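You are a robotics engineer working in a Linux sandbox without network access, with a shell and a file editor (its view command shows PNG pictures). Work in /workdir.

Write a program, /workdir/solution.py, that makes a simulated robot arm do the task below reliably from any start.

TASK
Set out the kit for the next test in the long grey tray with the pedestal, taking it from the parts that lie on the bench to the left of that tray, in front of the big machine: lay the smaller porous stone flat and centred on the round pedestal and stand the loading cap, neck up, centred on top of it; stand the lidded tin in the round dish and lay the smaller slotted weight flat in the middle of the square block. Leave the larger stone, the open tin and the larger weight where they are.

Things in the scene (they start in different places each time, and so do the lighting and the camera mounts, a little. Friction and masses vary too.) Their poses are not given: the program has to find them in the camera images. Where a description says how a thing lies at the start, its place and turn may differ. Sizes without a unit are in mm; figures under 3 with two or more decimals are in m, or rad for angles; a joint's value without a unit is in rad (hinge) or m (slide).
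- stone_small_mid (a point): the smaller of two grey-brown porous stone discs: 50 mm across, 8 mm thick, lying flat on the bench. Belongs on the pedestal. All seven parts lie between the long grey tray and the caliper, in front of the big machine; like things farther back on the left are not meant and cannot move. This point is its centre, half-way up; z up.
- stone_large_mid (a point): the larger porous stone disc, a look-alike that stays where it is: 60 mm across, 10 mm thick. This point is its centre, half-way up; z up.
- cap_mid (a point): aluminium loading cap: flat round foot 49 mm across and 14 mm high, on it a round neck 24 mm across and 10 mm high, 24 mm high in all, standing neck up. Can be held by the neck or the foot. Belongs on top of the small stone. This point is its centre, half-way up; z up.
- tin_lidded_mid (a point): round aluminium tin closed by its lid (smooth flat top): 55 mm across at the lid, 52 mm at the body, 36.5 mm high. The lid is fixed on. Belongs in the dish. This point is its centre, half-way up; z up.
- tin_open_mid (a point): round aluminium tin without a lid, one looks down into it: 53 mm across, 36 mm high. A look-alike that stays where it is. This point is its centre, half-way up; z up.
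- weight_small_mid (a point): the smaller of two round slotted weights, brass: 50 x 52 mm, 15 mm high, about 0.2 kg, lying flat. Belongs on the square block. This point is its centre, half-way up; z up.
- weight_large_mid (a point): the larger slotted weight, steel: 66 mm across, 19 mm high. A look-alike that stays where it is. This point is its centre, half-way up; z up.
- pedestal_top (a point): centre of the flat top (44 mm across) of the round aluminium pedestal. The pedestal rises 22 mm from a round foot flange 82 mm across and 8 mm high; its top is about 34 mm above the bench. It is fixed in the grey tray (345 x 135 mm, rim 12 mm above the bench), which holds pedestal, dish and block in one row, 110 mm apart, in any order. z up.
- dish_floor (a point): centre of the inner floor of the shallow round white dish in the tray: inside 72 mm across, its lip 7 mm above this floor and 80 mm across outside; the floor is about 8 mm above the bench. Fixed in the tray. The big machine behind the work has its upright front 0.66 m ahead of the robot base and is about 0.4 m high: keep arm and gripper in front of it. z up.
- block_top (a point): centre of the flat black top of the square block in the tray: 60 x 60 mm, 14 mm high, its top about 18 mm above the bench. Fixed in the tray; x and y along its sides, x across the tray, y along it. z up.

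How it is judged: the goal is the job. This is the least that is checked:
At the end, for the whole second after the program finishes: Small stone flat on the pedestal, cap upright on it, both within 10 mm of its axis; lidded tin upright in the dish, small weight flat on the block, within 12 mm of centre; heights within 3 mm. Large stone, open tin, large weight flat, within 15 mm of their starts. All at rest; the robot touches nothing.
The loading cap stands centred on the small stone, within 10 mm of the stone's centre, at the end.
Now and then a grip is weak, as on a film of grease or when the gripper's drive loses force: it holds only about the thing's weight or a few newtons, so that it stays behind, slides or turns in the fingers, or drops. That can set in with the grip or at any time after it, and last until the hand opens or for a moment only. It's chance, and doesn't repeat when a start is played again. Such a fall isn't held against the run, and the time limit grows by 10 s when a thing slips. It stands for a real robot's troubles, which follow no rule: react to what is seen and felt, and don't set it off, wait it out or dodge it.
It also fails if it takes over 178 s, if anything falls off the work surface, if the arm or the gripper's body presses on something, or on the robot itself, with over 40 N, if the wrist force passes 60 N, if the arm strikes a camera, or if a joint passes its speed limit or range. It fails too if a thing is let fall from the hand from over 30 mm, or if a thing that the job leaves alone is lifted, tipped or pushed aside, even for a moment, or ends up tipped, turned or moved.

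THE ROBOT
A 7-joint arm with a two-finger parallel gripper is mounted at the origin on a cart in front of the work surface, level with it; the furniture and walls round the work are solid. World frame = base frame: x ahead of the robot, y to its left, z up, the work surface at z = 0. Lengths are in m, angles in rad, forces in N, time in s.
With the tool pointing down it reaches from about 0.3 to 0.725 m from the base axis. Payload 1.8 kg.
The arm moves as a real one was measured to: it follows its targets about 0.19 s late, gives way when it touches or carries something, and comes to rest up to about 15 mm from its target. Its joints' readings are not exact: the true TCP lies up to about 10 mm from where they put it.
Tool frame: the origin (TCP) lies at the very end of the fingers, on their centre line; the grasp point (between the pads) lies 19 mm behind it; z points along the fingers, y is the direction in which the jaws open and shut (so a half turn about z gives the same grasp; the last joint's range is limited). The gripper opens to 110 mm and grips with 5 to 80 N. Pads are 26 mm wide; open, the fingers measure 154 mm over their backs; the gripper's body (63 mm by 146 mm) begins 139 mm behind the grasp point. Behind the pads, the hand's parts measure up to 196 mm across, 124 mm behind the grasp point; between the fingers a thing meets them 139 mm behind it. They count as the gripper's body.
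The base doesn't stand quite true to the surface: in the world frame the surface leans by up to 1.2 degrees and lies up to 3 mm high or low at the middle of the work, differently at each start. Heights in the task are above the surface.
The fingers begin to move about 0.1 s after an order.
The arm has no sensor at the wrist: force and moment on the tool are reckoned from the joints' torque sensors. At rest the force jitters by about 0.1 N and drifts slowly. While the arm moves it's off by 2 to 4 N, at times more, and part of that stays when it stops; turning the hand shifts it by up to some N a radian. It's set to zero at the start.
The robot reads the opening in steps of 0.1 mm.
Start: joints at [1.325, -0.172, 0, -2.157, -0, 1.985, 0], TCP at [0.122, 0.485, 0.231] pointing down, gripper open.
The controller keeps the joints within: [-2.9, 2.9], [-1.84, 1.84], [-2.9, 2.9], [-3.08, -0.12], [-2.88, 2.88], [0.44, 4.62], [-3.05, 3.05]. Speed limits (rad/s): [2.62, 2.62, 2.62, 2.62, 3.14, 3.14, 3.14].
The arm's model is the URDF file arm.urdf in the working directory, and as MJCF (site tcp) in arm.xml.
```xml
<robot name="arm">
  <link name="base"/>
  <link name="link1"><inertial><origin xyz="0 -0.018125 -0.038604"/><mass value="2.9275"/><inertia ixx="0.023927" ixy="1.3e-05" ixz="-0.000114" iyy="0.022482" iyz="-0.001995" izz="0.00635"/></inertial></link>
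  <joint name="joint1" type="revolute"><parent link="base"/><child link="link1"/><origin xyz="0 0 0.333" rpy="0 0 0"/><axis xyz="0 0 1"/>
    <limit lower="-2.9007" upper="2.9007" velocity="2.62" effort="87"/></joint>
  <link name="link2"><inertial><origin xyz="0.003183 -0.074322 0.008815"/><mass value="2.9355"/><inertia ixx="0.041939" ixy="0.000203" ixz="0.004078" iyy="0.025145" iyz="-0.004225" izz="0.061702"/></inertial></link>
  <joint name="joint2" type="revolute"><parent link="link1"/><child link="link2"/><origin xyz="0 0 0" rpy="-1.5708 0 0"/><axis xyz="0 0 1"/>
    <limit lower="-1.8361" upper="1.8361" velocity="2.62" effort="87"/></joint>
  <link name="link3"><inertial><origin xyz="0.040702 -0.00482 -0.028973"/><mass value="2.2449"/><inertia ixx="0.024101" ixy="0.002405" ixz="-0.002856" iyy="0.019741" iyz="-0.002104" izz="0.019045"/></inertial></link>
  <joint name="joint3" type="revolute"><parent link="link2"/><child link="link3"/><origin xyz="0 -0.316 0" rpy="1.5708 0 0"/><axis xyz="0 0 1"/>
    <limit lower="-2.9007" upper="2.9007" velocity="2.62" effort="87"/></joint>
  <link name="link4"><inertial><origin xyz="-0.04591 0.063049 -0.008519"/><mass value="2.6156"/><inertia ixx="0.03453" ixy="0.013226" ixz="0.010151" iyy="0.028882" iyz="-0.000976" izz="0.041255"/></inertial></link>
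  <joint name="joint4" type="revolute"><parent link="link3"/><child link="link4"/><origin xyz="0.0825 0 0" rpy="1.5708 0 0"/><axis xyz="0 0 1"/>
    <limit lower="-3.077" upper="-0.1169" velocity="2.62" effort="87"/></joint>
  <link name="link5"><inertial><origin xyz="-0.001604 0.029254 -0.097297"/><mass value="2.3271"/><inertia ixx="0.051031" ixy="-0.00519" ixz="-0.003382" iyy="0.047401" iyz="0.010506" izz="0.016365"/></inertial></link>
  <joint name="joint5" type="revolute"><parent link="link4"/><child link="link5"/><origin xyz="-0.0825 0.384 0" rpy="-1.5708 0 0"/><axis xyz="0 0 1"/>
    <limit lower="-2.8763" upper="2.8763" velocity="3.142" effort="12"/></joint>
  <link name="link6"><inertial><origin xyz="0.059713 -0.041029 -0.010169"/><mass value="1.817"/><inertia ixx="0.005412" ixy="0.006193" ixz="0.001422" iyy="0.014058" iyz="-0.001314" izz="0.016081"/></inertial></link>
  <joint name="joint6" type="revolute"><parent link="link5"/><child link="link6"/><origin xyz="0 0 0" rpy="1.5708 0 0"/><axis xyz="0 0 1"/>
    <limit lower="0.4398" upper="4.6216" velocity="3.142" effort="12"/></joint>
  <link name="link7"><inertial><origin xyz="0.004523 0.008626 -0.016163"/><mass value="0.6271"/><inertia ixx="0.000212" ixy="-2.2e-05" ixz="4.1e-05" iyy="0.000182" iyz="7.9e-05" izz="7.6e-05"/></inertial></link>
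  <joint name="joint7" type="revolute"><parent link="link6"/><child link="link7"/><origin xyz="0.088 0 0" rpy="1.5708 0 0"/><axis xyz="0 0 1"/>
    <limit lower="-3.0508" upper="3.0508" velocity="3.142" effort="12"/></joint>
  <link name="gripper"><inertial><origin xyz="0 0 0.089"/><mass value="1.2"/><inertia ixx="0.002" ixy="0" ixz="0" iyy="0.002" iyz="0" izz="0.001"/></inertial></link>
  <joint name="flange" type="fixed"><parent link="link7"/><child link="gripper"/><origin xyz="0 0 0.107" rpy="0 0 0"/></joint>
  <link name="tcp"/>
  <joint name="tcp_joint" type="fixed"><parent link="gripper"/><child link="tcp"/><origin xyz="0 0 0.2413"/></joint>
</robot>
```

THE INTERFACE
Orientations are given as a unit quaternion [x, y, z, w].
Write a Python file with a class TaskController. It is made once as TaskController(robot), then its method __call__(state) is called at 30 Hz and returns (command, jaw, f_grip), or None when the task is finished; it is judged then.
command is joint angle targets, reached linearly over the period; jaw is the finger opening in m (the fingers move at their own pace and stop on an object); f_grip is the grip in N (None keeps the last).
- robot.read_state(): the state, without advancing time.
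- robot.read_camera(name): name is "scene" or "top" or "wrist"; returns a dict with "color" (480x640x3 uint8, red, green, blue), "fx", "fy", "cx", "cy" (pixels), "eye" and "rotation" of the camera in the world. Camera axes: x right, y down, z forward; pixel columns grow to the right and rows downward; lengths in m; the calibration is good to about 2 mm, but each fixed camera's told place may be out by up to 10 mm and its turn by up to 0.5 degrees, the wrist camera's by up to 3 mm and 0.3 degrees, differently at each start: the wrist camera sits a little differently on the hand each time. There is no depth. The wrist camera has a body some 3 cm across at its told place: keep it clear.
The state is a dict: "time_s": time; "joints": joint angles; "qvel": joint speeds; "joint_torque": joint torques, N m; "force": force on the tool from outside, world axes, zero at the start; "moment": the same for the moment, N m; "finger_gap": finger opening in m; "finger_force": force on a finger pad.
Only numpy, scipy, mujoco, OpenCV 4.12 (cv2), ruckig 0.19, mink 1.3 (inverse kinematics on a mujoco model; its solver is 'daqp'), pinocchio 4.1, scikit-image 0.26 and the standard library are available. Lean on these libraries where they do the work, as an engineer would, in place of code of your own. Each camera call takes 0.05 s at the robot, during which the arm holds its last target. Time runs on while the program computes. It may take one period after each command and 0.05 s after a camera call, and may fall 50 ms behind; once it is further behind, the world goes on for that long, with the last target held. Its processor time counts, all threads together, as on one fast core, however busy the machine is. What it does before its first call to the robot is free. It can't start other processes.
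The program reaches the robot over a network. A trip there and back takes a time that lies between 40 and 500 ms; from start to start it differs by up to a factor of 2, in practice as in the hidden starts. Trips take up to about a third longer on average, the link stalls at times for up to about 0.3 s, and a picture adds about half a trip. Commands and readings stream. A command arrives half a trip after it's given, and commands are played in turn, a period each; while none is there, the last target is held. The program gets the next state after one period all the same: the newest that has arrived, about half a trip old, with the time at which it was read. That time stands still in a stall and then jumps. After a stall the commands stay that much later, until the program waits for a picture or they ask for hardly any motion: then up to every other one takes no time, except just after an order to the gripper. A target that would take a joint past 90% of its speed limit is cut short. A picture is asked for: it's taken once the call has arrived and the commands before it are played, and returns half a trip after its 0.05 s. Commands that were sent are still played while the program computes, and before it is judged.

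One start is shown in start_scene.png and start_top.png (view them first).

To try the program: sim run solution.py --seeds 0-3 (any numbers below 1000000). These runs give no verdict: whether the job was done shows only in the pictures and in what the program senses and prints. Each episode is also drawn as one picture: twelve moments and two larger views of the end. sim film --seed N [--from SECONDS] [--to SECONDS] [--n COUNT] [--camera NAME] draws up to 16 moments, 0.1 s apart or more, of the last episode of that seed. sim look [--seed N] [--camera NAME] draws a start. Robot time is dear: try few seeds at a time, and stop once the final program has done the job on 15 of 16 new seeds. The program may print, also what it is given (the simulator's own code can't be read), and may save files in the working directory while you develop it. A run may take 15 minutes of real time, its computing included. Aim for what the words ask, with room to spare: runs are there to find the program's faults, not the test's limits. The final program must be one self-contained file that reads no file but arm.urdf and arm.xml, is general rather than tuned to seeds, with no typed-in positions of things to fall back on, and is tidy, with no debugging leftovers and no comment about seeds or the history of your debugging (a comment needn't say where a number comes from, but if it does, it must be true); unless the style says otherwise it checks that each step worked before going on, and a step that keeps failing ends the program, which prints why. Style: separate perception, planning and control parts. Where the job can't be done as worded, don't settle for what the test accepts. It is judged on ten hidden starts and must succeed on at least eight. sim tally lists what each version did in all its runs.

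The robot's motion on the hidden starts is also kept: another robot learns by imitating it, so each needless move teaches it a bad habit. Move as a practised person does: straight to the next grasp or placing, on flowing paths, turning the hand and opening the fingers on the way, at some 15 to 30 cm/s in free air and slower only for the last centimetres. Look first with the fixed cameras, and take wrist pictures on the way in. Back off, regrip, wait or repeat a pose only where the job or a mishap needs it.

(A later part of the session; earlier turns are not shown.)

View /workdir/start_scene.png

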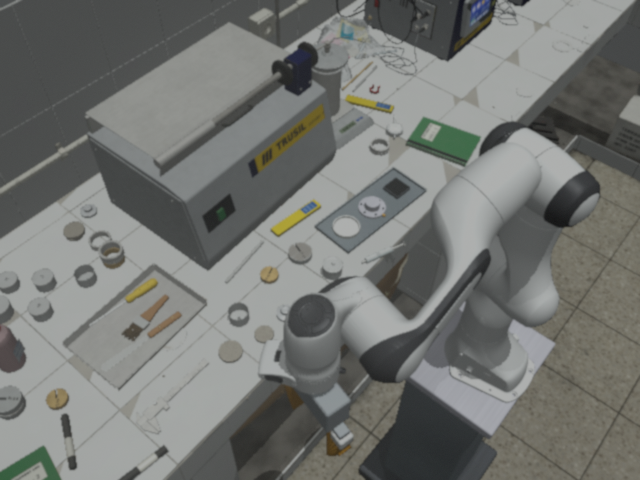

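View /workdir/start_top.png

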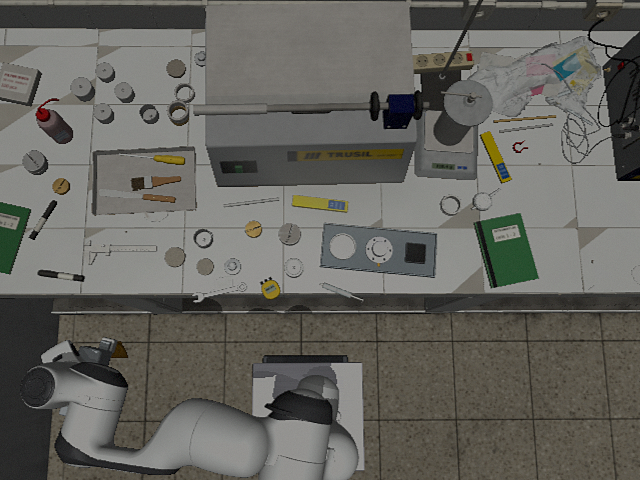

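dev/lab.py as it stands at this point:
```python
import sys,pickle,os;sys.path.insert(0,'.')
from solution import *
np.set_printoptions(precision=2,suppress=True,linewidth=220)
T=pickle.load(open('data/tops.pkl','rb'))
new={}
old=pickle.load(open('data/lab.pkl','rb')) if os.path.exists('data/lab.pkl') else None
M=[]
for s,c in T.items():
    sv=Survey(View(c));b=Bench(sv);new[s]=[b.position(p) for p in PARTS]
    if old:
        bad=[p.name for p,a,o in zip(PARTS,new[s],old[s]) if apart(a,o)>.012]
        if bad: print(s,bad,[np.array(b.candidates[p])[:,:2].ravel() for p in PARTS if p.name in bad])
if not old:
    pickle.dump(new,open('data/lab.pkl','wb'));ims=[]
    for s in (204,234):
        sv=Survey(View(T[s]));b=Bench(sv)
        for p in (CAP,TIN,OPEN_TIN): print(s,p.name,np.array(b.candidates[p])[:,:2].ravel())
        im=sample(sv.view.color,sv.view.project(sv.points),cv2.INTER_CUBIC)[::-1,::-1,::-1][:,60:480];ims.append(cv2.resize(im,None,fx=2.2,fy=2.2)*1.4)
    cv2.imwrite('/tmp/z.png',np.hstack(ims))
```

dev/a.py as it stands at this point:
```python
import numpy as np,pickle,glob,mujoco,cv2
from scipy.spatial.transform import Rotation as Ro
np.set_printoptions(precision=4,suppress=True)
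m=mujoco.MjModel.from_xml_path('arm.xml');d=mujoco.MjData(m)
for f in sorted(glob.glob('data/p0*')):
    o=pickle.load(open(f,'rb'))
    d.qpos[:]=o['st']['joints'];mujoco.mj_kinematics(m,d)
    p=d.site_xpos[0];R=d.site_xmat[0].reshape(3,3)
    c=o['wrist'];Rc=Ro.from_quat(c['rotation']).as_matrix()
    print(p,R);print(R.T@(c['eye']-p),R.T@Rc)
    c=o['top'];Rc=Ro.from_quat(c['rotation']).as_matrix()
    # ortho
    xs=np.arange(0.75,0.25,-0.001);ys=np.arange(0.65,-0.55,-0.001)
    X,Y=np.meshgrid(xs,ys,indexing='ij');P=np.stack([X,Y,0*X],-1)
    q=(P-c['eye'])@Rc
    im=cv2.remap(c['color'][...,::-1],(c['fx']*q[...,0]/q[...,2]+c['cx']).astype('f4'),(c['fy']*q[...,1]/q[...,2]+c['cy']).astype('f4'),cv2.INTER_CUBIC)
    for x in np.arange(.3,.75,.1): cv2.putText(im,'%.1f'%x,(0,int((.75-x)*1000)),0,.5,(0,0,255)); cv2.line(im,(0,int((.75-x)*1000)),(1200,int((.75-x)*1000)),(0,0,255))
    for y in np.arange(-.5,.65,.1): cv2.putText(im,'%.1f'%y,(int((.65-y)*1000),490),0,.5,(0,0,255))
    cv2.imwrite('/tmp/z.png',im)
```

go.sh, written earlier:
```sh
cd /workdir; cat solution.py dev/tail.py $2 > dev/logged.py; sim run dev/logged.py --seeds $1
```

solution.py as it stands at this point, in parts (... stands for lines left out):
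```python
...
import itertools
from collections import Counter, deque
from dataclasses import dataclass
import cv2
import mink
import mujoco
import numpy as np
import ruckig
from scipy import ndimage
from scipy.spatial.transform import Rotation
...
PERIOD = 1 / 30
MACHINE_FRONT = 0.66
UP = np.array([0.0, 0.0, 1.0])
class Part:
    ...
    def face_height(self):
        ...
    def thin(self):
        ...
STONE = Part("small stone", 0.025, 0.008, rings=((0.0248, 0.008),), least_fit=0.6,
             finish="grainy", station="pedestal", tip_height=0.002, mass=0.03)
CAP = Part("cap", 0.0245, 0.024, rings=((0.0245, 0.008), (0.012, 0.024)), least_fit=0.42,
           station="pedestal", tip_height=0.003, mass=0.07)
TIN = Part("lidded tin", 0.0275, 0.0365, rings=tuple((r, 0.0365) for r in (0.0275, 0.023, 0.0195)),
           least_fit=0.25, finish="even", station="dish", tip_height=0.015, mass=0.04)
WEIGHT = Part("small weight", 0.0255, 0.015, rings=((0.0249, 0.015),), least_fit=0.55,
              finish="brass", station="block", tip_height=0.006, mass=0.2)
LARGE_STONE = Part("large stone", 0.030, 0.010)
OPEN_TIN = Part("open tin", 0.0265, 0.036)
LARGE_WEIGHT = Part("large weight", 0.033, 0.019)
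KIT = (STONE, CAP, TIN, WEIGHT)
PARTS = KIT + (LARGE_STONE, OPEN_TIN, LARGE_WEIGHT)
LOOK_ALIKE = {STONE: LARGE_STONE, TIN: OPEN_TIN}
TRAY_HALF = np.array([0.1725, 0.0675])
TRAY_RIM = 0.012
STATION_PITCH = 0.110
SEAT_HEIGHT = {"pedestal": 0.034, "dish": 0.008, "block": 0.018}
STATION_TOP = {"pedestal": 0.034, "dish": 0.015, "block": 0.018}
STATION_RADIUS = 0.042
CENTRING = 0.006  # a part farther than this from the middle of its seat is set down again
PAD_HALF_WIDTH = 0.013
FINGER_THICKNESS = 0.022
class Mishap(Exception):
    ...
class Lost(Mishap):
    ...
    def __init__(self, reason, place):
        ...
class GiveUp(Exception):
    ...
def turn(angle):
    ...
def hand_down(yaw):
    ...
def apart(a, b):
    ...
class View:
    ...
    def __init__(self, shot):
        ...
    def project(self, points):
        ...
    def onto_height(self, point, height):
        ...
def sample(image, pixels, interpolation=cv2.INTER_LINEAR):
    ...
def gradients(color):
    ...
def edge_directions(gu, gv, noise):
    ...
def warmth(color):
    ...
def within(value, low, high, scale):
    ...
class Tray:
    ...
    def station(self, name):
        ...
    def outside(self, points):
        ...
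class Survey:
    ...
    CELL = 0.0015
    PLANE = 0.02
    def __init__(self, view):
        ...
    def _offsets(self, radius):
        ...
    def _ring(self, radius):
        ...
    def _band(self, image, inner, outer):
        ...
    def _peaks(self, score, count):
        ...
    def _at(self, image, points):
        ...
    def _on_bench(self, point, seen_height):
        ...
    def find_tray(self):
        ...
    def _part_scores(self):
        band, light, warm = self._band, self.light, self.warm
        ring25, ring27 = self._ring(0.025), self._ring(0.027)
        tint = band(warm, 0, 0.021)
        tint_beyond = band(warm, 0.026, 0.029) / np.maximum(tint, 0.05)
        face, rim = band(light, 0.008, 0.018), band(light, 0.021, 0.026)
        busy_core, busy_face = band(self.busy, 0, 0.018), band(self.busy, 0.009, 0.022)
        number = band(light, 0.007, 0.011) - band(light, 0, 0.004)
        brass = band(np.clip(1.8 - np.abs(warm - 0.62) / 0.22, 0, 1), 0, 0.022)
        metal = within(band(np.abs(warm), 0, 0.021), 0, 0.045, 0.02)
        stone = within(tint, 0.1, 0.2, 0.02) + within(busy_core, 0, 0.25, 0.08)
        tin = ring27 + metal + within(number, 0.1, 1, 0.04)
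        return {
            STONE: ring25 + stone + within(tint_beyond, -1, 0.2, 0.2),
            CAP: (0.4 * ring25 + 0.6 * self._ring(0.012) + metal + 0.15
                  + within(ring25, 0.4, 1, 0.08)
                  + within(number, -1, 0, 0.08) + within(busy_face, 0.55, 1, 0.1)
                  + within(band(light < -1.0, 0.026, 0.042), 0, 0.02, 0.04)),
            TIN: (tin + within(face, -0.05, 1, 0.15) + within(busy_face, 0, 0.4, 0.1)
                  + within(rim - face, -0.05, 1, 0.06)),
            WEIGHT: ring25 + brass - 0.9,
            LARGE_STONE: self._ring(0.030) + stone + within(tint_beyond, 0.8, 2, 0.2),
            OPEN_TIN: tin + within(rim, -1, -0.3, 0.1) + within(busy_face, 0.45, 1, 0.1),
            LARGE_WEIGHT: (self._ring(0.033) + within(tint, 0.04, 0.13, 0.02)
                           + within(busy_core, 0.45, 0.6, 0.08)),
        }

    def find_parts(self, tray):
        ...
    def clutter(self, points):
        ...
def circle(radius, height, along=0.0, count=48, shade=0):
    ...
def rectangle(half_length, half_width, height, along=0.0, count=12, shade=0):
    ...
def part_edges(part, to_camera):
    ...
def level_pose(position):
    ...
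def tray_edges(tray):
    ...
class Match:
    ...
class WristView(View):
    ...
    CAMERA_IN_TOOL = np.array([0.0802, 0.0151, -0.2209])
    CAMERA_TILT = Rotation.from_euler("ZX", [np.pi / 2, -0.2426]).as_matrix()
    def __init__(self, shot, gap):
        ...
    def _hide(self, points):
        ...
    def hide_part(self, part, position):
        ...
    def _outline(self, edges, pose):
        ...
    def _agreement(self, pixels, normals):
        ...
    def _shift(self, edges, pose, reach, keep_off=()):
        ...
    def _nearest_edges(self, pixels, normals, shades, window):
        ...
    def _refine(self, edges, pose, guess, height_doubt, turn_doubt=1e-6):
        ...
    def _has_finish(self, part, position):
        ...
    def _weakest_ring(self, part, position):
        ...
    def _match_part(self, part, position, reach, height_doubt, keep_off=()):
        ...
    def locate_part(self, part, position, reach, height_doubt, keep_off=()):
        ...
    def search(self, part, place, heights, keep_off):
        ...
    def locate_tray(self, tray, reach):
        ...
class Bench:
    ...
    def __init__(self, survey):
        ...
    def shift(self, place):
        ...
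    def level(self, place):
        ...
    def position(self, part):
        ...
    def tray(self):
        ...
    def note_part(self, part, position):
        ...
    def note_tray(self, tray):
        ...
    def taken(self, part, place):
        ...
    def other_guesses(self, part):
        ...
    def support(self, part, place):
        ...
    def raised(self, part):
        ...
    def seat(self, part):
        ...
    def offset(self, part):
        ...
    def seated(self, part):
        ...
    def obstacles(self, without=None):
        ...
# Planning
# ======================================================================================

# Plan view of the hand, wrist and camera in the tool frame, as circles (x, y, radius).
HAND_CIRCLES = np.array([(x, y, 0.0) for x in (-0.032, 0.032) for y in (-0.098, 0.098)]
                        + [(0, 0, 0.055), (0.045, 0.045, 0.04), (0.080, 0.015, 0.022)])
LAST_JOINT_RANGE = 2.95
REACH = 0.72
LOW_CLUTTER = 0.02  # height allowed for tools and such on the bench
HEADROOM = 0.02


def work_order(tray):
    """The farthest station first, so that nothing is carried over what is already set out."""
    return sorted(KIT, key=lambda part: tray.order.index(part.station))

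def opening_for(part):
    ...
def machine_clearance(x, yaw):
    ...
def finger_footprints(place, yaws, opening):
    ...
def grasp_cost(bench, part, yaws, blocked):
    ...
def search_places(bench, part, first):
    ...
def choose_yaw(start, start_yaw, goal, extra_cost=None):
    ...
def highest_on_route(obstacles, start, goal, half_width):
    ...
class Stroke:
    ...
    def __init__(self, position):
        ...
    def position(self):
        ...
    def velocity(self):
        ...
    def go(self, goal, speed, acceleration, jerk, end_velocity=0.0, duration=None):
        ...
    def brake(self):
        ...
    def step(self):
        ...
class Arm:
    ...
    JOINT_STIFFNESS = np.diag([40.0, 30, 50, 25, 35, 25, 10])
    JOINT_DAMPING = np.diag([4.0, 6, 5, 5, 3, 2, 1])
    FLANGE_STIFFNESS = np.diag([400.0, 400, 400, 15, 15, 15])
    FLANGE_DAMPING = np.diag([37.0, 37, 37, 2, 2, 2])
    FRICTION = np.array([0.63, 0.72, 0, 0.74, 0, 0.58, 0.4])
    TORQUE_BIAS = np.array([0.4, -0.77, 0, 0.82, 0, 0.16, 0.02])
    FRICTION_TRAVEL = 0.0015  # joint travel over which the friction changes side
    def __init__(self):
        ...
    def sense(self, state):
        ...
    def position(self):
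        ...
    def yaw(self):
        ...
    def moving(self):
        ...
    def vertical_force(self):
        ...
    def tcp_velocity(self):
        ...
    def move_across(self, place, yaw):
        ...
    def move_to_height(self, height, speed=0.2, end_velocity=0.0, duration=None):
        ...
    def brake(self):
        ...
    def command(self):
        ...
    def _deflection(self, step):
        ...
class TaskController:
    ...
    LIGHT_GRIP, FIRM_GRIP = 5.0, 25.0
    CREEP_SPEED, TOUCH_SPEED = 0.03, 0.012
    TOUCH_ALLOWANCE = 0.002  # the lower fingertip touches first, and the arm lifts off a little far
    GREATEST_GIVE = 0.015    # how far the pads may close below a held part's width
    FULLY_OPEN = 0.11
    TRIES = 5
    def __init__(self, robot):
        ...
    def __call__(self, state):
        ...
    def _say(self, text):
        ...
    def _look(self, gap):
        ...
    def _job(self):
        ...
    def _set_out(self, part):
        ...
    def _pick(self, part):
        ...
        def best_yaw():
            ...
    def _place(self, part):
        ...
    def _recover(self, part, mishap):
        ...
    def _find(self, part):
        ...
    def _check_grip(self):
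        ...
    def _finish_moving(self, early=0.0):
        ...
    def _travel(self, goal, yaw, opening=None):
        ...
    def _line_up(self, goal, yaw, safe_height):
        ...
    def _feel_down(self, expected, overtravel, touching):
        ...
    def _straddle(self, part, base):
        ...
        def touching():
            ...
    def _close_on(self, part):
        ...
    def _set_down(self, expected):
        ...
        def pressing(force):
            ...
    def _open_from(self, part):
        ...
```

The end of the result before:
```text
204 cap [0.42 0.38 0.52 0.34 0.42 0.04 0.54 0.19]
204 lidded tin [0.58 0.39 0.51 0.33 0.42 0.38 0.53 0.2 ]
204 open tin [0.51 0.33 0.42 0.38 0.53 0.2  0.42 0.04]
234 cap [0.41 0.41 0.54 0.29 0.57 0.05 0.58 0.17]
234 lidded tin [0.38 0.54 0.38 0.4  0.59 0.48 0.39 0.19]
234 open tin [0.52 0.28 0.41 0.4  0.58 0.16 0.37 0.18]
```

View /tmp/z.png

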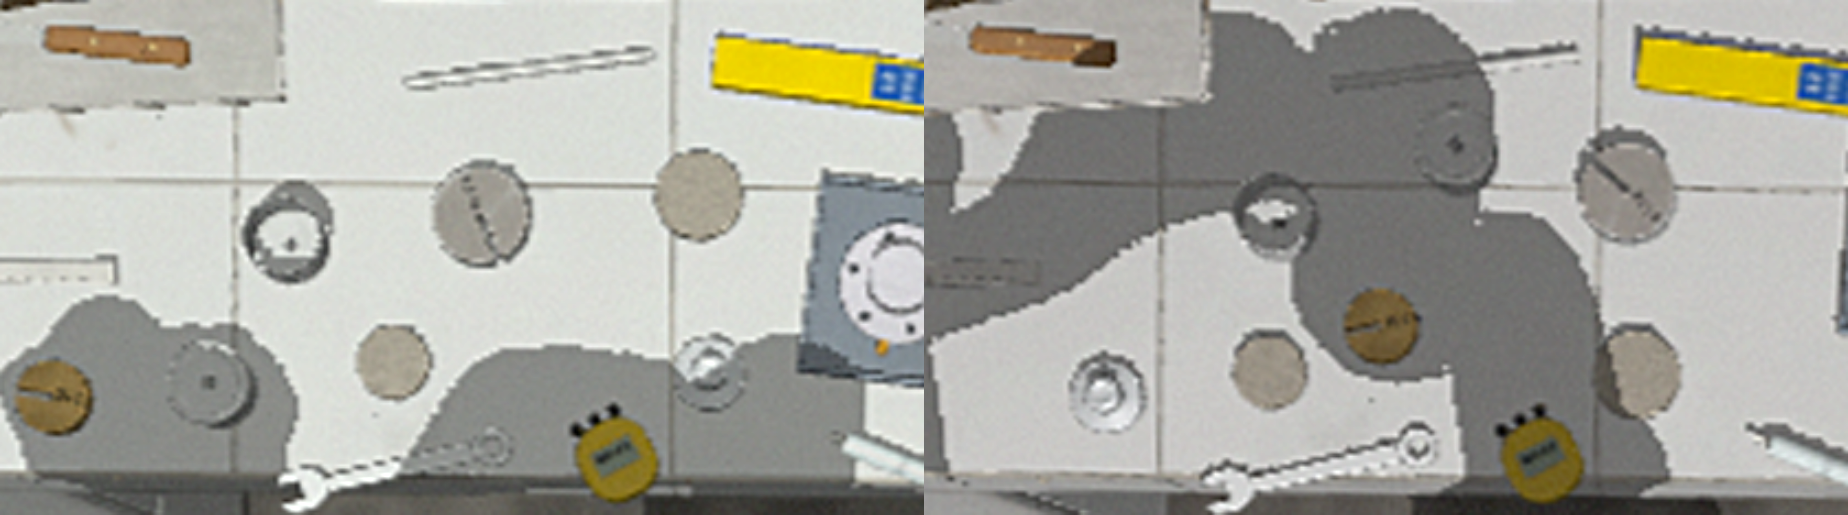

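```bash
cd /workdir; python - <<'E'
s=open('solution.py').read()
def rep(a,b,n=1):
    global s
    assert s.count(a)>=1,a
    s=s.replace(a,b)
rep("within(face, -0.05, 1, 0.15) + within(busy_face, 0, 0.4, 0.1)\n                  + within(rim - face, -0.05, 1, 0.06))","within(face - around, -0.1, 1, 0.2) + within(busy_face, 0, 0.4, 0.1)\n                  + within(rim - face, -0.05, 1, 0.06))")
rep("        busy_core, busy_face","        around = band(light, 0.033, 0.040)\n        busy_core, busy_face")
rep("metal = within(band(np.abs(warm), 0, 0.021), 0, 0.045, 0.02)","""shadow_tint = np.abs(band(warm, 0.033, 0.040))
        metal = within(band(np.abs(warm), 0, 0.021) - np.minimum(shadow_tint, 0.1), -1, 0.04, 0.02)""")
open('solution.py','w').write(s)
E
python dev/lab.py; cat solution.py
```

```text
162 ['lidded tin', 'open tin'] [array([0.45, 0.06, 0.41, 0.46, 0.52, 0.31, 0.56, 0.31]), array([0.4 , 0.46, 0.45, 0.06, 0.52, 0.31, 0.46, 0.23])]
204 ['cap', 'lidded tin'] [array([0.42, 0.04, 0.52, 0.34, 0.42, 0.38, 0.54, 0.19]), array([0.42, 0.38, 0.51, 0.33, 0.53, 0.2 , 0.33, 0.39])]
234 ['lidded tin'] [array([0.58, 0.16, 0.38, 0.54, 0.37, 0.05, 0.58, 0.53])]
"""Set out the test kit: stone and cap on the pedestal, tin in the dish, weight on the block.

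Perception  finds everything in the top camera, then measures it with the wrist camera.
Planning    chooses the order of work, the turn of the hand and the travel heights.
Control     makes the soft, late arm follow jerk-limited strokes, and feels for contact.
Task        the sequence, with a check after each step and recovery from slips.

Units are m, rad, s and N. A thing's position is the centre of its underside.
"""
import itertools
from collections import Counter, deque
from dataclasses import dataclass

import cv2
import mink
import mujoco
import numpy as np
import ruckig
from scipy import ndimage
from scipy.spatial.transform import Rotation

cv2.setNumThreads(1)

PERIOD = 1 / 30
MACHINE_FRONT = 0.66
UP = np.array([0.0, 0.0, 1.0])


@dataclass(frozen=True)
class Part:
    name: str
    radius: float
    height: float
    rings: tuple = ()        # circular edges seen from above, as (radius, height)
    least_fit: float = 0.0   # how well each of them must show in a wrist picture
    finish: str = ""         # what marks out its top face: "grainy", "brass" or "even"
    station: str = ""        # where it belongs
    tip_height: float = 0.0  # height of the fingertips above its underside when held
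    mass: float = 0.0

    @property
    def face_height(self):
        return self.rings[0][1] if self.rings else self.height

    @property
    def thin(self):
        """Whether the fingertips must find the bench by touch to get hold of its rim."""
        return self.tip_height < 0.005


STONE = Part("small stone", 0.025, 0.008, rings=((0.0248, 0.008),), least_fit=0.6,
             finish="grainy", station="pedestal", tip_height=0.002, mass=0.03)
CAP = Part("cap", 0.0245, 0.024, rings=((0.0245, 0.008), (0.012, 0.024)), least_fit=0.42,
           station="pedestal", tip_height=0.003, mass=0.07)
TIN = Part("lidded tin", 0.0275, 0.0365, rings=tuple((r, 0.0365) for r in (0.0275, 0.023, 0.0195)),
           least_fit=0.25, finish="even", station="dish", tip_height=0.015, mass=0.04)
WEIGHT = Part("small weight", 0.0255, 0.015, rings=((0.0249, 0.015),), least_fit=0.55,
              finish="brass", station="block", tip_height=0.006, mass=0.2)
LARGE_STONE = Part("large stone", 0.030, 0.010)
OPEN_TIN = Part("open tin", 0.0265, 0.036)
LARGE_WEIGHT = Part("large weight", 0.033, 0.019)
KIT = (STONE, CAP, TIN, WEIGHT)
PARTS = KIT + (LARGE_STONE, OPEN_TIN, LARGE_WEIGHT)
LOOK_ALIKE = {STONE: LARGE_STONE, TIN: OPEN_TIN}

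TRAY_HALF = np.array([0.1725, 0.0675])
TRAY_RIM = 0.012
STATION_PITCH = 0.110
SEAT_HEIGHT = {"pedestal": 0.034, "dish": 0.008, "block": 0.018}
STATION_TOP = {"pedestal": 0.034, "dish": 0.015, "block": 0.018}
STATION_RADIUS = 0.042
CENTRING = 0.006  # a part farther than this from the middle of its seat is set down again

PAD_HALF_WIDTH = 0.013
FINGER_THICKNESS = 0.022


class Mishap(Exception):
    """A step did not work, but can be tried again."""


class Lost(Mishap):
    """A part has to be looked for, beginning at `place`."""

    def __init__(self, reason, place):
        super().__init__(reason)
        self.place = place


class GiveUp(Exception):
    """The job cannot be finished."""


def turn(angle):
    """Rotation about the vertical."""
    c, s = np.cos(angle), np.sin(angle)
    return np.array([[c, -s, 0], [s, c, 0], [0, 0, 1]])


def hand_down(yaw):
    """Tool orientation, fingers down, with the camera side facing the direction `yaw`."""
    return turn(yaw) @ np.diag([1.0, -1.0, -1.0])


def apart(a, b):
    """Horizontal distance."""
    return float(np.hypot(a[0] - b[0], a[1] - b[1]))


# ======================================================================================
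# Perception
# ======================================================================================

class View:
    """A picture with its calibration."""

    def __init__(self, shot):
        self.color = shot["color"]
        self.eye = np.asarray(shot["eye"], float)
        self.axes = Rotation.from_quat(shot["rotation"]).as_matrix()
        self.focal = np.array([shot["fx"], shot["fy"]])
        self.centre = np.array([shot["cx"], shot["cy"]])

    def project(self, points):
        local = (points - self.eye) @ self.axes
        return local[..., :2] / local[..., 2:] * self.focal + self.centre

    def onto_height(self, point, height):
        """Where the line of sight through `point` meets the given height."""
        ray = point - self.eye
        return self.eye + ray * (height - self.eye[2]) / ray[2]


def sample(image, pixels, interpolation=cv2.INTER_LINEAR):
    """Image values at a 2-D array of pixel positions, zero outside the image."""
    return cv2.remap(image, pixels.astype(np.float32), None, interpolation)


def gradients(color):
    smooth = cv2.GaussianBlur(color.astype(np.float32), (0, 0), 0.7)
    return cv2.Sobel(smooth, -1, 1, 0, scale=1 / 8), cv2.Sobel(smooth, -1, 0, 1, scale=1 / 8)


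def edge_directions(gu, gv, noise):
    """(cos 2a, sin 2a) of each edge's normal: a faint edge counts as much as a shadow's."""
    mean = np.full((1, 3), 1 / 3, np.float32)
    uu, vv, uv = (cv2.GaussianBlur(cv2.transform(p, mean), (0, 0), 0.8)
                  for p in (gu * gu, gv * gv, gu * gv))
    energy = uu + vv + noise ** 2
    return (uu - vv) / energy, 2 * uv / energy


def warmth(color):
    """Log ratio of red to blue, which shadows hardly change."""
    color = color.astype(np.float32) + 4
    return np.log(color[..., 0] / color[..., 2])


def within(value, low, high, scale):
    """Score that is zero inside a range and falls off outside it."""
    return -0.03 * np.minimum(((value - np.clip(value, low, high)) / scale) ** 2, 16)


@dataclass
class Tray:
    centre: np.ndarray
    axes: np.ndarray  # columns: along the row, across it, up
    order: tuple      # the stations along the row

    def station(self, name):
        """The point at bench level under a station."""
        return self.centre + self.axes[:, 0] * (self.order.index(name) - 1) * STATION_PITCH

    def outside(self, points):
        """How far points lie outside the rim; negative inside it."""
        local = (points[..., :2] - self.centre[:2]) @ self.axes[:2, :2]
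        return (np.abs(local) - TRAY_HALF).max(-1)


class Survey:
    """The strip of bench before the machine, rectified from the top camera."""

    CELL = 0.0015
    PLANE = 0.02

    def __init__(self, view):
        self.view = view
        x, y = np.meshgrid(np.arange(0.33, MACHINE_FRONT + 0.02, self.CELL),
                           np.arange(-0.62, 0.62, self.CELL), indexing="ij")
        self.points = np.stack([x, y, np.full_like(x, self.PLANE)], -1)
        color = sample(view.color, view.project(self.points), cv2.INTER_CUBIC)
        self.cos2, self.sin2 = edge_directions(*gradients(color), noise=1.0)
        self.warm = warmth(color)
        self.warm -= np.median(self.warm)
        self.light = np.log(color.astype(np.float32) + 4).mean(2)
        self.light -= np.percentile(self.light, 75)
        self.busy = np.minimum(np.hypot(*gradients(self.light)) / 0.05, 1)

    def _offsets(self, radius):
        n = int(radius / self.CELL) + 3
        v, u = np.mgrid[-n:n + 1, -n:n + 1] * self.CELL
        return np.hypot(u, v), np.arctan2(v, u)

    def _ring(self, radius):
        """How well the edges follow a circle about each cell."""
        r, angle = self._offsets(radius)
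        weight = np.exp(-0.5 * ((r - radius) / (0.6 * self.CELL)) ** 2)
        weight /= weight.sum()
        return (cv2.filter2D(self.cos2, -1, weight * np.cos(2 * angle))
                + cv2.filter2D(self.sin2, -1, weight * np.sin(2 * angle)))

    def _band(self, image, inner, outer):
        """Mean of an image over an annulus about each cell."""
        r, _ = self._offsets(outer)
        weight = (r >= inner) & (r <= outer)
        return cv2.filter2D(image.astype(np.float32), -1, weight / weight.sum())

    def _peaks(self, score, count):
        cells = np.argwhere(score == ndimage.maximum_filter(score, 27))
        cells = tuple(cells[np.argsort(-score[tuple(cells.T)])[:count]].T)
        return self.points[cells], score[cells]

    def _at(self, image, points):
        cells = (points[..., :2] - self.points[0, 0, :2]) / self.CELL
        cells = np.moveaxis(cells.reshape(-1, 2), -1, 0)
        values = ndimage.map_coordinates(image, cells, order=1, mode="nearest")
        return values.reshape(points.shape[:-1])

    def _on_bench(self, point, seen_height):
        return self.view.onto_height(point, seen_height) * [1, 1, 0]

    def find_tray(self):
        """Two bright rounds and a black square in one row."""
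        bright = self._band(self.light, 0.024, 0.038) - self._band(self.light, 0.044, 0.052)
        rounds, scores = self._peaks(self._ring(0.040) + np.minimum(bright, 0.4), 6)
        dark = self._band(self.light, 0.046, 0.052) - self._band(self.light, 0, 0.022)
        rows = []
        for i, j in itertools.permutations(range(len(rounds)), 2):
            a, b = rounds[i], rounds[j]
            for pitches, block in ((1, 2 * b - a), (2, (a + b) / 2)):
                if abs(apart(a, b) - pitches * STATION_PITCH) < 0.008:
                    score = scores[i] + scores[j] + min(float(self._at(dark, block)), 0.8)
                    rows.append((score, a, b, block))
        if not rows:
            raise GiveUp("the tray is not to be seen")
        _, a, b, block = max(rows, key=lambda row: row[0])
        machined = self._band(self.busy, 0.016, 0.034) + self._ring(0.022)
        dish, pedestal = sorted((a, b), key=lambda p: float(self._at(machined, p)))
        row = sorted((("dish", dish), ("pedestal", pedestal), ("block", block)),
                     key=lambda station: station[1][1])
        places = np.array([self._on_bench(p, TRAY_RIM) for _, p in row])
        along = places[2] - places[0]
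        return Tray(places.mean(0), turn(np.arctan2(along[1], along[0])), tuple(n for n, _ in row))

    def _part_scores(self):
        band, light, warm = self._band, self.light, self.warm
        ring25, ring27 = self._ring(0.025), self._ring(0.027)
        tint = band(warm, 0, 0.021)
        tint_beyond = band(warm, 0.026, 0.029) / np.maximum(tint, 0.05)
        face, rim = band(light, 0.008, 0.018), band(light, 0.021, 0.026)
        around = band(light, 0.033, 0.040)
        busy_core, busy_face = band(self.busy, 0, 0.018), band(self.busy, 0.009, 0.022)
        number = band(light, 0.007, 0.011) - band(light, 0, 0.004)
        brass = band(np.clip(1.8 - np.abs(warm - 0.62) / 0.22, 0, 1), 0, 0.022)
        shadow_tint = np.abs(band(warm, 0.033, 0.040))
        metal = within(band(np.abs(warm), 0, 0.021) - np.minimum(shadow_tint, 0.1), -1, 0.04, 0.02)
        stone = within(tint, 0.1, 0.2, 0.02) + within(busy_core, 0, 0.25, 0.08)
        tin = ring27 + metal + within(number, 0.1, 1, 0.04)
        return {
            STONE: ring25 + stone + within(tint_beyond, -1, 0.2, 0.2),
            CAP: (0.4 * ring25 + 0.6 * self._ring(0.012) + metal + 0.15
                  + within(ring25, 0.4, 1, 0.08)
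                  + within(number, -1, 0, 0.08) + within(busy_face, 0.55, 1, 0.1)
                  + within(band(light < -1.0, 0.026, 0.042), 0, 0.02, 0.04)),
            TIN: (tin + within(face - around, -0.1, 1, 0.2) + within(busy_face, 0, 0.4, 0.1)
                  + within(rim - face, -0.05, 1, 0.06)),
            WEIGHT: ring25 + brass - 0.9,
            LARGE_STONE: self._ring(0.030) + stone + within(tint_beyond, 0.8, 2, 0.2),
            OPEN_TIN: tin + within(rim, -1, -0.3, 0.1) + within(busy_face, 0.45, 1, 0.1),
            LARGE_WEIGHT: (self._ring(0.033) + within(tint, 0.04, 0.13, 0.02)
                           + within(busy_core, 0.45, 0.6, 0.08)),
        }

    def find_parts(self, tray):
        """For each part its likely places, led by the best joint assignment of all seven."""
        allowed = ((self.points[..., 1] > tray.centre[1]) & (tray.outside(self.points) > 0.02)
                   & (self.points[..., 0] < MACHINE_FRONT - 0.02))
        count = 4
        peaks = [self._peaks(np.where(allowed, score, -9), count)
                 for score in self._part_scores().values()]
        places, scores = (np.array(column) for column in zip(*peaks))
        choices = np.array(list(itertools.product(range(count), repeat=len(PARTS))))
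        total = scores[np.arange(len(PARTS)), choices].sum(1)
        for a, b in itertools.combinations(range(len(PARTS)), 2):
            clash = np.linalg.norm(places[a][:, None] - places[b], axis=-1) < 0.055
            total -= 9 * clash[choices[:, a], choices[:, b]]
        best = choices[np.argmax(total)]
        return {part: [self._on_bench(places[k, i], part.face_height)
                       for i in sorted(range(count), key=lambda i: i != best[k])]
                for k, part in enumerate(PARTS)}

    def clutter(self, points):
        """Share of the given bench points at which something other than bare bench shows."""
        odd = np.maximum(self._at(self.busy, points), np.abs(self._at(self.warm, points)) > 0.3)
        return odd.mean(-1)


# An edge model has rows (point, anticlockwise tangent, shade). The shade is 1 where the inside
# is known to be the lighter side, -1 where it is the darker one, and otherwise 0.

def circle(radius, height, along=0.0, count=48, shade=0):
    angle = np.arange(count) * 2 * np.pi / count
    c, s, zero = np.cos(angle), np.sin(angle), np.zeros(count)
    return np.c_[along + radius * c, radius * s, zero + height, -s, c, zero, zero + shade]


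def rectangle(half_length, half_width, height, along=0.0, count=12, shade=0):
    rows = []
    for side, share in itertools.product((-1, 1), np.linspace(-0.85, 0.85, count)):
        rows.append([along + share * half_length, side * half_width, height, -side, 0, 0, shade])
        rows.append([along + side * half_length, share * half_width, height, 0, side, 0, shade])
    return np.array(rows)


def part_edges(part, to_camera):
    """A part's rings, and the arc of its underside that faces the camera."""
    foot = circle(min(part.radius, 0.026), 0.0)
    facing = foot[:, :2] @ to_camera[:2] > 0.6 * part.radius * np.linalg.norm(to_camera[:2])
    return np.vstack([circle(*ring) for ring in part.rings] + [foot[facing]])


def level_pose(position):
    return np.append(position, np.zeros(3))


def tray_edges(tray):
    """The outlines of the dish, the pedestal, the block and the rim, as they show from above."""
    along = {name: (i - 1) * STATION_PITCH for i, name in enumerate(tray.order)}
    return np.vstack([
< truncated lines 343-815 >
...place[:2], yaw], [*(0.27 * share), 1.4], [*(0.8 * share), 4.0],
                       [*(5.0 * share), 20.0])

    def move_to_height(self, height, speed=0.2, end_velocity=0.0, duration=None):
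        self.lift.go([height], [speed], [0.8], [6.0], end_velocity, duration)

    def brake(self):
        self.across.brake()
        self.lift.brake()

    def command(self):
        """Advance the strokes by one period and return the joint targets."""
        self.across.step()
        self.lift.step()
        before = self.wanted.q
        self.tcp_task.set_target(mink.SE3.from_rotation_and_translation(
            mink.SO3.from_matrix(hand_down(self.yaw)), self.position))
        for _ in range(3):
            velocity = mink.solve_ik(self.wanted, [self.tcp_task, self.elbow_task], PERIOD,
                                     "daqp", damping=1e-5, limits=self.limits)
            self.wanted.integrate_inplace(velocity, PERIOD)
        return self.wanted.q + self._deflection(self.wanted.q - before)

    def _deflection(self, step):
        model, data = self.model, self.wanted.data
        jacobian, inertia_torque = np.zeros((6, 7)), np.zeros(7)
        mujoco.mj_jacBody(model, data, jacobian[:3], jacobian[3:], model.body("gripper").id)
        speed = step / PERIOD
        mujoco.mj_makeM(model, data)
        mujoco.mj_mulM(model, data, inertia_torque, (speed - self.joint_speed) / PERIOD)
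        self.joint_speed = speed
        self.friction_side = np.clip(self.friction_side + 2 * step / self.FRICTION_TRAVEL, -1, 1)
        stiffness = self.JOINT_STIFFNESS + jacobian.T @ self.FLANGE_STIFFNESS @ jacobian
        damping = self.JOINT_DAMPING + jacobian.T @ self.FLANGE_DAMPING @ jacobian
        torque = (self.TORQUE_BIAS + self.FRICTION * self.friction_side + damping @ speed
                  + inertia_torque + jacobian[2] * 9.81 * self.payload)
        return np.linalg.solve(stiffness, torque)


# ======================================================================================
# Task
# ======================================================================================

class TaskController:
    """Runs the job as a generator that yields once per control period."""

    LIGHT_GRIP, FIRM_GRIP = 5.0, 25.0
    CREEP_SPEED, TOUCH_SPEED = 0.03, 0.012
    TOUCH_ALLOWANCE = 0.002  # the lower fingertip touches first, and the arm lifts off a little far
    GREATEST_GIVE = 0.015    # how far the pads may close below a held part's width
    FULLY_OPEN = 0.11
    TRIES = 5

    def __init__(self, robot):
        self.robot = robot
        self.arm = Arm()
        self.bench = None
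        self.jaw, self.grip = self.FULLY_OPEN, self.FIRM_GRIP
        self.held = None
        self.done = set()
        self.lost = {}                             # part -> where to begin looking for it
        self.blocked = {part: [] for part in KIT}  # yaws at which a finger met something
        self.steps = self._job()

    def __call__(self, state):
        self.arm.sense(state)
        try:
            next(self.steps)
        except StopIteration:
            return None
        return self.arm.command(), self.jaw, self.grip

    def _say(self, text):
        print(f"{self.arm.state['time_s']:5.1f} s  {text}")

    def _look(self, gap):
        return WristView(self.robot.read_camera("wrist"), gap)

    # ---- the job

    def _job(self):
        try:
            self.bench = Bench(Survey(View(self.robot.read_camera("top"))))
            order, failures = work_order(self.bench.tray), Counter()
            while waiting := [part for part in order if part not in self.done]:
                part = waiting[0]
                try:
                    yield from self._set_out(part)
                except Mishap as mishap:
                    self._say(f"{part.name}: {mishap}")
                    yield from self._recover(part, mishap)
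                    failures[part] += 1
                    if failures[part] == self.TRIES:
                        raise GiveUp(f"the {part.name} failed {self.TRIES} times") from None
            self._say("the kit is set out")
        except GiveUp as reason:
            self._say(f"giving up: {reason}")
        if not self.held:
            self.arm.move_to_height(self.arm.position[2] + 0.08)
            yield from self._finish_moving()

    def _set_out(self, part):
        if part in self.lost:
            yield from self._find(part)
            return
        yield from self._pick(part)
        yield from self._place(part)
        self.done.add(part)

    def _pick(self, part):
        arm, bench = self.arm, self.bench

        def best_yaw():
            return choose_yaw(arm.position, arm.yaw, bench.position(part),
                              lambda yaws: grasp_cost(bench, part, yaws, self.blocked[part]))

        place, yaw = bench.position(part), best_yaw()
        hover, reach = (0.06, 0.025) if bench.fixes else (0.085, 0.04)
        yield from self._travel(place + hover * UP, yaw, opening_for(part))
        match = self._look(self.jaw).locate_part(part, place, reach, 0.008, bench.taken(part, place))
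        if not match:
            raise Lost("not seen where it was expected", place)
        place = match.position
        bench.note_part(part, place)
        if machine_clearance(place[0], yaw) < 0.008:
            yaw = best_yaw()
        yield from self._line_up(place, yaw, place[2] + part.height + 0.012)
        yield from self._straddle(part, place[2])
        yield from self._close_on(part)

    def _place(self, part):
        arm, bench = self.arm, self.bench
        yaw = choose_yaw(arm.position, arm.yaw, bench.seat(part))
        for hover in (0.03, 0.08):
            yield from self._travel(bench.seat(part) + (part.tip_height + hover) * UP, yaw)
            view = self._look(arm.state["finger_gap"])
            carried = view.tcp - part.tip_height * UP
            if match := view.locate_part(part, carried, 0.012, 0.001):
                carried = match.position
            view.hide_part(part, carried)
            if tray := view.locate_tray(bench.tray, 0.012 if bench.measured_tray else 0.028):
                break
        else:
            raise GiveUp("the wrist camera does not find the tray")
        bench.note_tray(tray)
        seat = bench.seat(part)
        if part is CAP:
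            seat[:2] = (seat[:2] + bench.position(STONE)[:2]) / 2
        goal = seat + (view.tcp - carried) * [1, 1, 0] + part.tip_height * UP
        yield from self._line_up(goal, yaw, goal[2] + 0.016)
        yield from self._set_down(goal[2])
        yield from self._open_from(part)
        match = self._look(self.jaw).locate_part(part, seat, 0.015, 0.002)
        if not match:
            raise Lost("not seen lying flat on its seat", seat)
        bench.note_part(part, match.position)
        if not bench.seated(part):
            raise Mishap(f"it came to lie {bench.offset(part) * 1000:.0f} mm off centre")
        self._say(f"{part.name} set down {bench.offset(part) * 1000:.1f} mm off centre")

    # ---- mishaps

    def _recover(self, part, mishap):
        """Stop and free the hand, ready for another try."""
        self.arm.brake()
        if isinstance(mishap, Lost):
            self.lost[part] = mishap.place
        yield from self._open_from(part)
        yield from self._finish_moving()

    def _find(self, part):
        """Look for a lost part, and see whether it upset anything that was set out."""
        arm, bench = self.arm, self.bench
        first = self.lost.pop(part)
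        for place in search_places(bench, part, first):
            yaw = choose_yaw(arm.position, arm.yaw, place)
            yield from self._travel(place + 0.11 * UP, yaw, self.FULLY_OPEN)
            view = self._look(self.jaw)
            heights = (0.002, 0.018, 0.038) if part in bench.measured else (0.0,)
            matches = [match for match in view.search(part, place, heights, bench.taken(part, place))
                       if match.position[2] < bench.support(part, match.position) + 0.012]
            if matches:
                match = matches[0]
                break
        else:
            raise GiveUp(f"the {part.name} is nowhere to be seen standing level")
        bench.note_part(part, match.position)
        self._say(f"{part.name} found again")
        for other in list(self.done):
            was = bench.position(other)
            if apart(was, first) < 0.07 and apart(was, match.position) > 0.02:
                seen = view.locate_part(other, was, 0.012, 0.003)
                if seen:
                    bench.note_part(other, seen.position)
                else:
                    self.lost[other] = was
                if not (seen and bench.seated(other)):
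                    self.done.remove(other)
        if bench.seated(part):
            self._say(f"{part.name} lies on its seat, {bench.offset(part) * 1000:.1f} mm off centre")
            self.done.add(part)

    def _check_grip(self):
        arm = self.arm
        if self.held and arm.state["finger_gap"] < 2 * self.held.radius - self.GREATEST_GIVE:
            raise Lost("it slipped from the fingers", arm.tcp + 0.05 * arm.tcp_velocity)

    # ---- moves

    def _finish_moving(self, early=0.0):
        """Let the strokes run out, or until `early` seconds before their end."""
        arm = self.arm
        yield
        while arm.moving and max(arm.across.time_left, arm.lift.time_left) >= early:
            self._check_grip()
            yield

    def _travel(self, goal, yaw, opening=None):
        """Up, across and down to the goal in one arc, just high enough for what lies below."""
        arm, bench = self.arm, self.bench
        obstacles = bench.obstacles(without=self.held)
        hanging = self.held.tip_height if self.held else 0.0
        headroom = HEADROOM if bench.fixes else 2 * HEADROOM
        started, height = False, None
        while not started or arm.moving:
            top = hanging + max(highest_on_route(obstacles, arm.position, goal, 0.065),
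                                bench.level(arm.position) + LOW_CLUTTER)
            if not started and arm.position[2] + 0.15 * arm.lift.velocity[0] > top:
                arm.move_across(goal, yaw)
                self.jaw = opening or self.jaw
                started = True
                yield
            wanted = max(goal[2], top + headroom)
            if height is None or abs(wanted - height) > 0.005:
                height = wanted
                sinking = started and height < arm.position[2]
                arm.move_to_height(height, duration=arm.across.time_left if sinking else None)
            self._check_grip()
            yield

    def _line_up(self, goal, yaw, safe_height):
        """Come over the goal, sinking meanwhile no lower than the safe height."""
        arm = self.arm
        arm.move_across(goal, yaw)
        if abs(yaw - arm.yaw) < 0.1:
            arm.move_to_height(min(safe_height, arm.position[2]))
        while apart(arm.position, goal) > 0.003 or abs(yaw - arm.yaw) > 0.05:
            self._check_grip()
            yield

    def _feel_down(self, expected, overtravel, touching):
        """Go down, the last centimetre slowly; returns the height of a touch, or None."""
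        arm = self.arm
        for height, speed, end_speed in ((expected + 0.008, 0.15, self.CREEP_SPEED),
                                         (expected - 0.001, self.CREEP_SPEED, self.TOUCH_SPEED),
                                         (expected - overtravel, self.TOUCH_SPEED, 0.0)):
            if arm.position[2] > height + (0.002 if end_speed else 0):
                arm.move_to_height(height, speed, -end_speed)
                while arm.lift.moving:
                    if touching():
                        return arm.tcp[2]
                    self._check_grip()
                    yield
        for _ in range(20):  # the arm is still catching up
            if touching():
                return arm.tcp[2]
            if arm.tcp[2] < arm.position[2] + 0.0005:
                break
            yield
        return None

    def _straddle(self, part, base):
        """Lower the open fingers round a part, to the height at which they hold it."""
        arm = self.arm

        def touching():
            return arm.state["finger_force"] > 1.0

        if part.thin and not self.bench.raised(part):
            touch = yield from self._feel_down(base, 0.015, touching)
            if touch is None:
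                raise Lost("the bench was not felt beside it", self.bench.position(part))
        else:
            arm.move_to_height(base + part.tip_height, 0.15)
            while arm.lift.moving and not touching():
                yield
            touch = arm.tcp[2] if touching() else None
        if touch is not None:
            if touch > base + 0.010:
                self.blocked[part].append(arm.yaw)
                raise Mishap("a finger came down on something")
            arm.move_to_height(touch + part.tip_height - self.TOUCH_ALLOWANCE)
            yield from self._finish_moving(early=0.1)

    def _close_on(self, part):
        width = 2 * part.radius
        self.jaw = width - self.GREATEST_GIVE - 0.008
        gaps = deque(maxlen=2)
        for _ in range(60):
            yield
            gaps.append(self.arm.state["finger_gap"])
            stopped = self.arm.state["finger_force"] > 0.9 * self.grip or gaps[-1] < width + 0.002
            if stopped and np.ptp(gaps) < 0.0003 and self.arm.fresh:
                break
        if not width - self.GREATEST_GIVE < gaps[-1] < width + 0.002:
            raise Lost(f"the fingers closed to {gaps[-1] * 1000:.0f} mm", self.bench.position(part))
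        self.held = part
        self.arm.payload = part.mass

    def _set_down(self, expected):
        """Lower the held part until its seat bears it, then take the pressure off."""
        arm = self.arm
        resting = arm.vertical_force

        def pressing(force):
            push = arm.vertical_force - resting
            return push > 9 or (push > force and arm.tcp_velocity[2] > -0.005)

        touch = yield from self._feel_down(expected, 0.007, lambda: pressing(2.0))
        if touch is not None and touch > expected + 0.009:
            self._say(f"{self.held.name} hangs low or askew: letting it settle in a light grip")
            self.grip = self.LIGHT_GRIP
            arm.move_to_height(touch - 0.004)
            for _ in range(15):
                yield
            touch = yield from self._feel_down(expected, 0.003, lambda: pressing(5.0))
        arm.payload = 0.0
        if touch is not None:  # a weak grip lets the part slide up, and no touch is felt
            arm.move_to_height(touch + 0.0005)
            yield from self._finish_moving(early=0.07)

    def _open_from(self, part):
        self.held, self.arm.payload = None, 0.0
        self.jaw, self.grip = max(self.jaw, opening_for(part)), self.FIRM_GRIP
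        for _ in range(6):
            yield
```

```bash
cd /workdir; python - <<'E'
s=open('solution.py').read()
def rep(a,b,n=1):
    global s
    assert s.count(a)>=1,a
    s=s.replace(a,b)
def block(start,end,new):
    global s
    a=s.index(start);b=s.index(end,a) if end else len(s);s=s[:a]+new+s[b:]
rep("within(face - around, -0.1, 1, 0.2)","within(face - around, -0.1, 1, 0.08)")
rep("which shadows hardly change","which depends little on brightness")
rep('''        match = self._look(self.jaw).locate_part(part, place, reach, 0.008, bench.taken(part, place))
''','''        view = self._look(self.jaw)
        match = view.locate_part(part, place, reach, 0.008, bench.taken(part, place))
''')
rep("machine_clearance(place[0], yaw) < 0.008","machine_clearance(place[0], yaw) < LEAST_CLEARANCE")
rep("REACH = 0.72\n","REACH = 0.72\nLEAST_CLEARANCE = 0.008  # from the machine; below this the hand is turned anew\n")
rep("LOW_CLUTTER = 0.02  #","LOW_CLUTTER = 0.02       #")
block('''            if tray := view.locate_tray(''','''        yield from self._line_up(goal''','''            if self._measure_tray(view):
                break
        else:
            raise GiveUp("the wrist camera does not find the tray")
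        seat = bench.seat(part)
        if part is CAP:
            seat[:2] = (seat[:2] + bench.position(STONE)[:2]) / 2
        if machine_clearance(seat[0], yaw) < LEAST_CLEARANCE:
            yaw = choose_yaw(arm.position, arm.yaw, seat)
        off_centre = turn(yaw - arm.yaw) @ (carried - view.tcp) * [1, 1, 0]
        goal = seat - off_centre + part.tip_height * UP
''')
rep('''    # ---- the job
''','''    def _measure_tray(self, view):
        """Update the tray's pose from a wrist picture; returns whether it was seen."""
        bench = self.bench
        tray = view.locate_tray(bench.tray, 0.012 if bench.measured_tray else 0.028)
        if tray:
            bench.note_tray(tray)
        return tray is not None

    # ---- the job
''')
block('    def _find(self','    def _check_grip','''    def _find(self, part):
        """Look for a lost part, and see whether it upset anything that was set out."""
        arm, bench = self.arm, self.bench
        first = self.lost.pop(part)
        heights = (0.002, 0.018, 0.038) if part in bench.measured else (0.0,)
        for place in search_places(bench, part, first):
            yaw = choose_yaw(arm.position, arm.yaw, place)
            yield from self._travel(place + 0.11 * UP, yaw, self.FULLY_OPEN)
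            view = self._look(self.jaw)
            matches = view.search(part, place, heights, bench.taken(part, place))
            found = [match.position for match in matches
                     if match.position[2] < bench.support(part, match.position) + 0.012]
            if found:
                break
        else:
            raise GiveUp(f"the {part.name} is nowhere to be seen standing level")
        bench.note_part(part, found[0])
        for other in list(self.done):
            was = bench.position(other)
            if apart(was, first) < 0.07 and apart(was, found[0]) > 0.02:
                self._check_again(other, view)
        if bench.tray.outside(found[0]) < 0 and self._measure_tray(view) and bench.seated(part):
            self._say(f"{part.name} lies on its seat, {bench.offset(part) * 1000:.1f} mm off centre")
            self.done.add(part)
        else:
            self._say(f"{part.name} found")

    def _check_again(self, part, view):
        """Put a part that was set out back on the list unless the picture shows it seated."""
        was = self.bench.position(part)
        match = view.locate_part(part, was, 0.012, 0.003)
        if match:
            self.bench.note_part(part, match.position)
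        else:
            self.lost[part] = was
        if not (match and self.bench.seated(part)):
            self.done.remove(part)

''')
open('solution.py','w').write(s)
E
python dev/lab.py; awk 'length>100{print FILENAME":"FNR}' solution.py
cat > dev/swap.py <<'E'

_bi=Bench.__init__
def _init(s,sv):
    _bi(s,sv);c=s.candidates
    c[TIN][0],c[OPEN_TIN][0]=c[OPEN_TIN][0],c[TIN][0];c[TIN][1]=c[OPEN_TIN][0]
    c[CAP].insert(0,np.array([.38,.19,0]))
Bench.__init__=_init
E
bash dev/go.sh 111 dev/swap.py; bash dev/go.sh 12-13 dev/drop.py
```

```text
204 ['cap', 'lidded tin'] [array([0.42, 0.04, 0.52, 0.34, 0.42, 0.38, 0.54, 0.19]), array([0.42, 0.38, 0.51, 0.33, 0.53, 0.2 , 0.58, 0.39])]
234 ['lidded tin'] [array([0.58, 0.17, 0.38, 0.54, 0.37, 0.05, 0.38, 0.4 ])]
solution.py:1016
seed 111: ran (47.99 s, 1.51 s of it while the program computed)
  peaks (forces smoothed over 0.04 s; joint_speed as a share of its limit): {'wrist_N': 7.11, 'joint_speed': 0.36}
  printed:
     10.3 s  small stone set down 1.2 mm off centre
     13.6 s  cap: not seen where it was expected
     16.3 s  cap found
     23.9 s  cap set down 2.3 mm off centre
     27.1 s  lidded tin: not seen where it was expected
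     30.1 s  lidded tin found
     37.3 s  lidded tin set down 0.5 mm off centre
     45.5 s  small weight set down 0.9 mm off centre
     45.5 s  the kit is set out
    data/r_216304340.pkl
seed 111 drawn, picture: /workdir/pics/film_26_111.png
1 run
seed 12: ran (69.99 s, 4.42 s of it while the program computed)
  peaks (forces smoothed over 0.04 s; joint_speed as a share of its limit): {'wrist_N': 4.81, 'joint_speed': 0.48}
  printed:
      6.5 s  FORCED DROP at 0.71
      6.8 s  lidded tin: it slipped from the fingers
      8.2 s  lidded tin found
     14.2 s  lidded tin hangs low or askew: letting it settle in a light grip
     15.8 s  lidded tin: it came to lie 6 mm off centre
     21.0 s  lidded tin set down 4.1 mm off centre
     27.2 s  FORCED DROP at 0.24
     27.5 s  small weight: it slipped from the fingers
     29.0 s  small weight found
     36.3 s  small weight set down 1.1 mm off centre
     43.5 s  FORCED DROP at 0.18
     43.9 s  small stone: it slipped from the fingers
     45.3 s  small stone found
     53.8 s  small stone set down 0.9 mm off centre
     59.1 s  FORCED DROP at 0.60
     59.4 s  cap: it slipped from the fingers
     66.8 s  giving up: the cap is nowhere to be seen standing level
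    data/r_216413689.pkl
seed 13: ran (37.13 s, 3.47 s of it while the program computed)
  peaks (forces smoothed over 0.04 s; joint_speed as a share of its limit): {'wrist_N': 3.57, 'joint_speed': 0.46}
  printed:
      6.8 s  FORCED DROP at 1.03
      7.6 s  small weight: it slipped from the fingers
      8.6 s  small weight found
     13.0 s  small weight hangs low or askew: letting it settle in a light grip
     15.4 s  small weight set down 1.0 mm off centre
     21.8 s  FORCED DROP at 0.98
     22.9 s  lidded tin: it slipped from the fingers
     23.9 s  lidded tin found
     25.7 s  lidded tin: not seen where it was expected
     26.9 s  lidded tin found
     28.6 s  lidded tin: not seen where it was expected
     29.8 s  lidded tin found
     31.5 s  lidded tin: not seen where it was expected
     32.6 s  lidded tin found
     34.3 s  lidded tin: not seen where it was expected
     34.9 s  giving up: the lidded tin failed 5 times
    data/r_216360727.pkl
seed 12 drawn, picture: /workdir/pics/film_28_12.png
seed 13 drawn, picture: /workdir/pics/film_28_13.png
2 run
```

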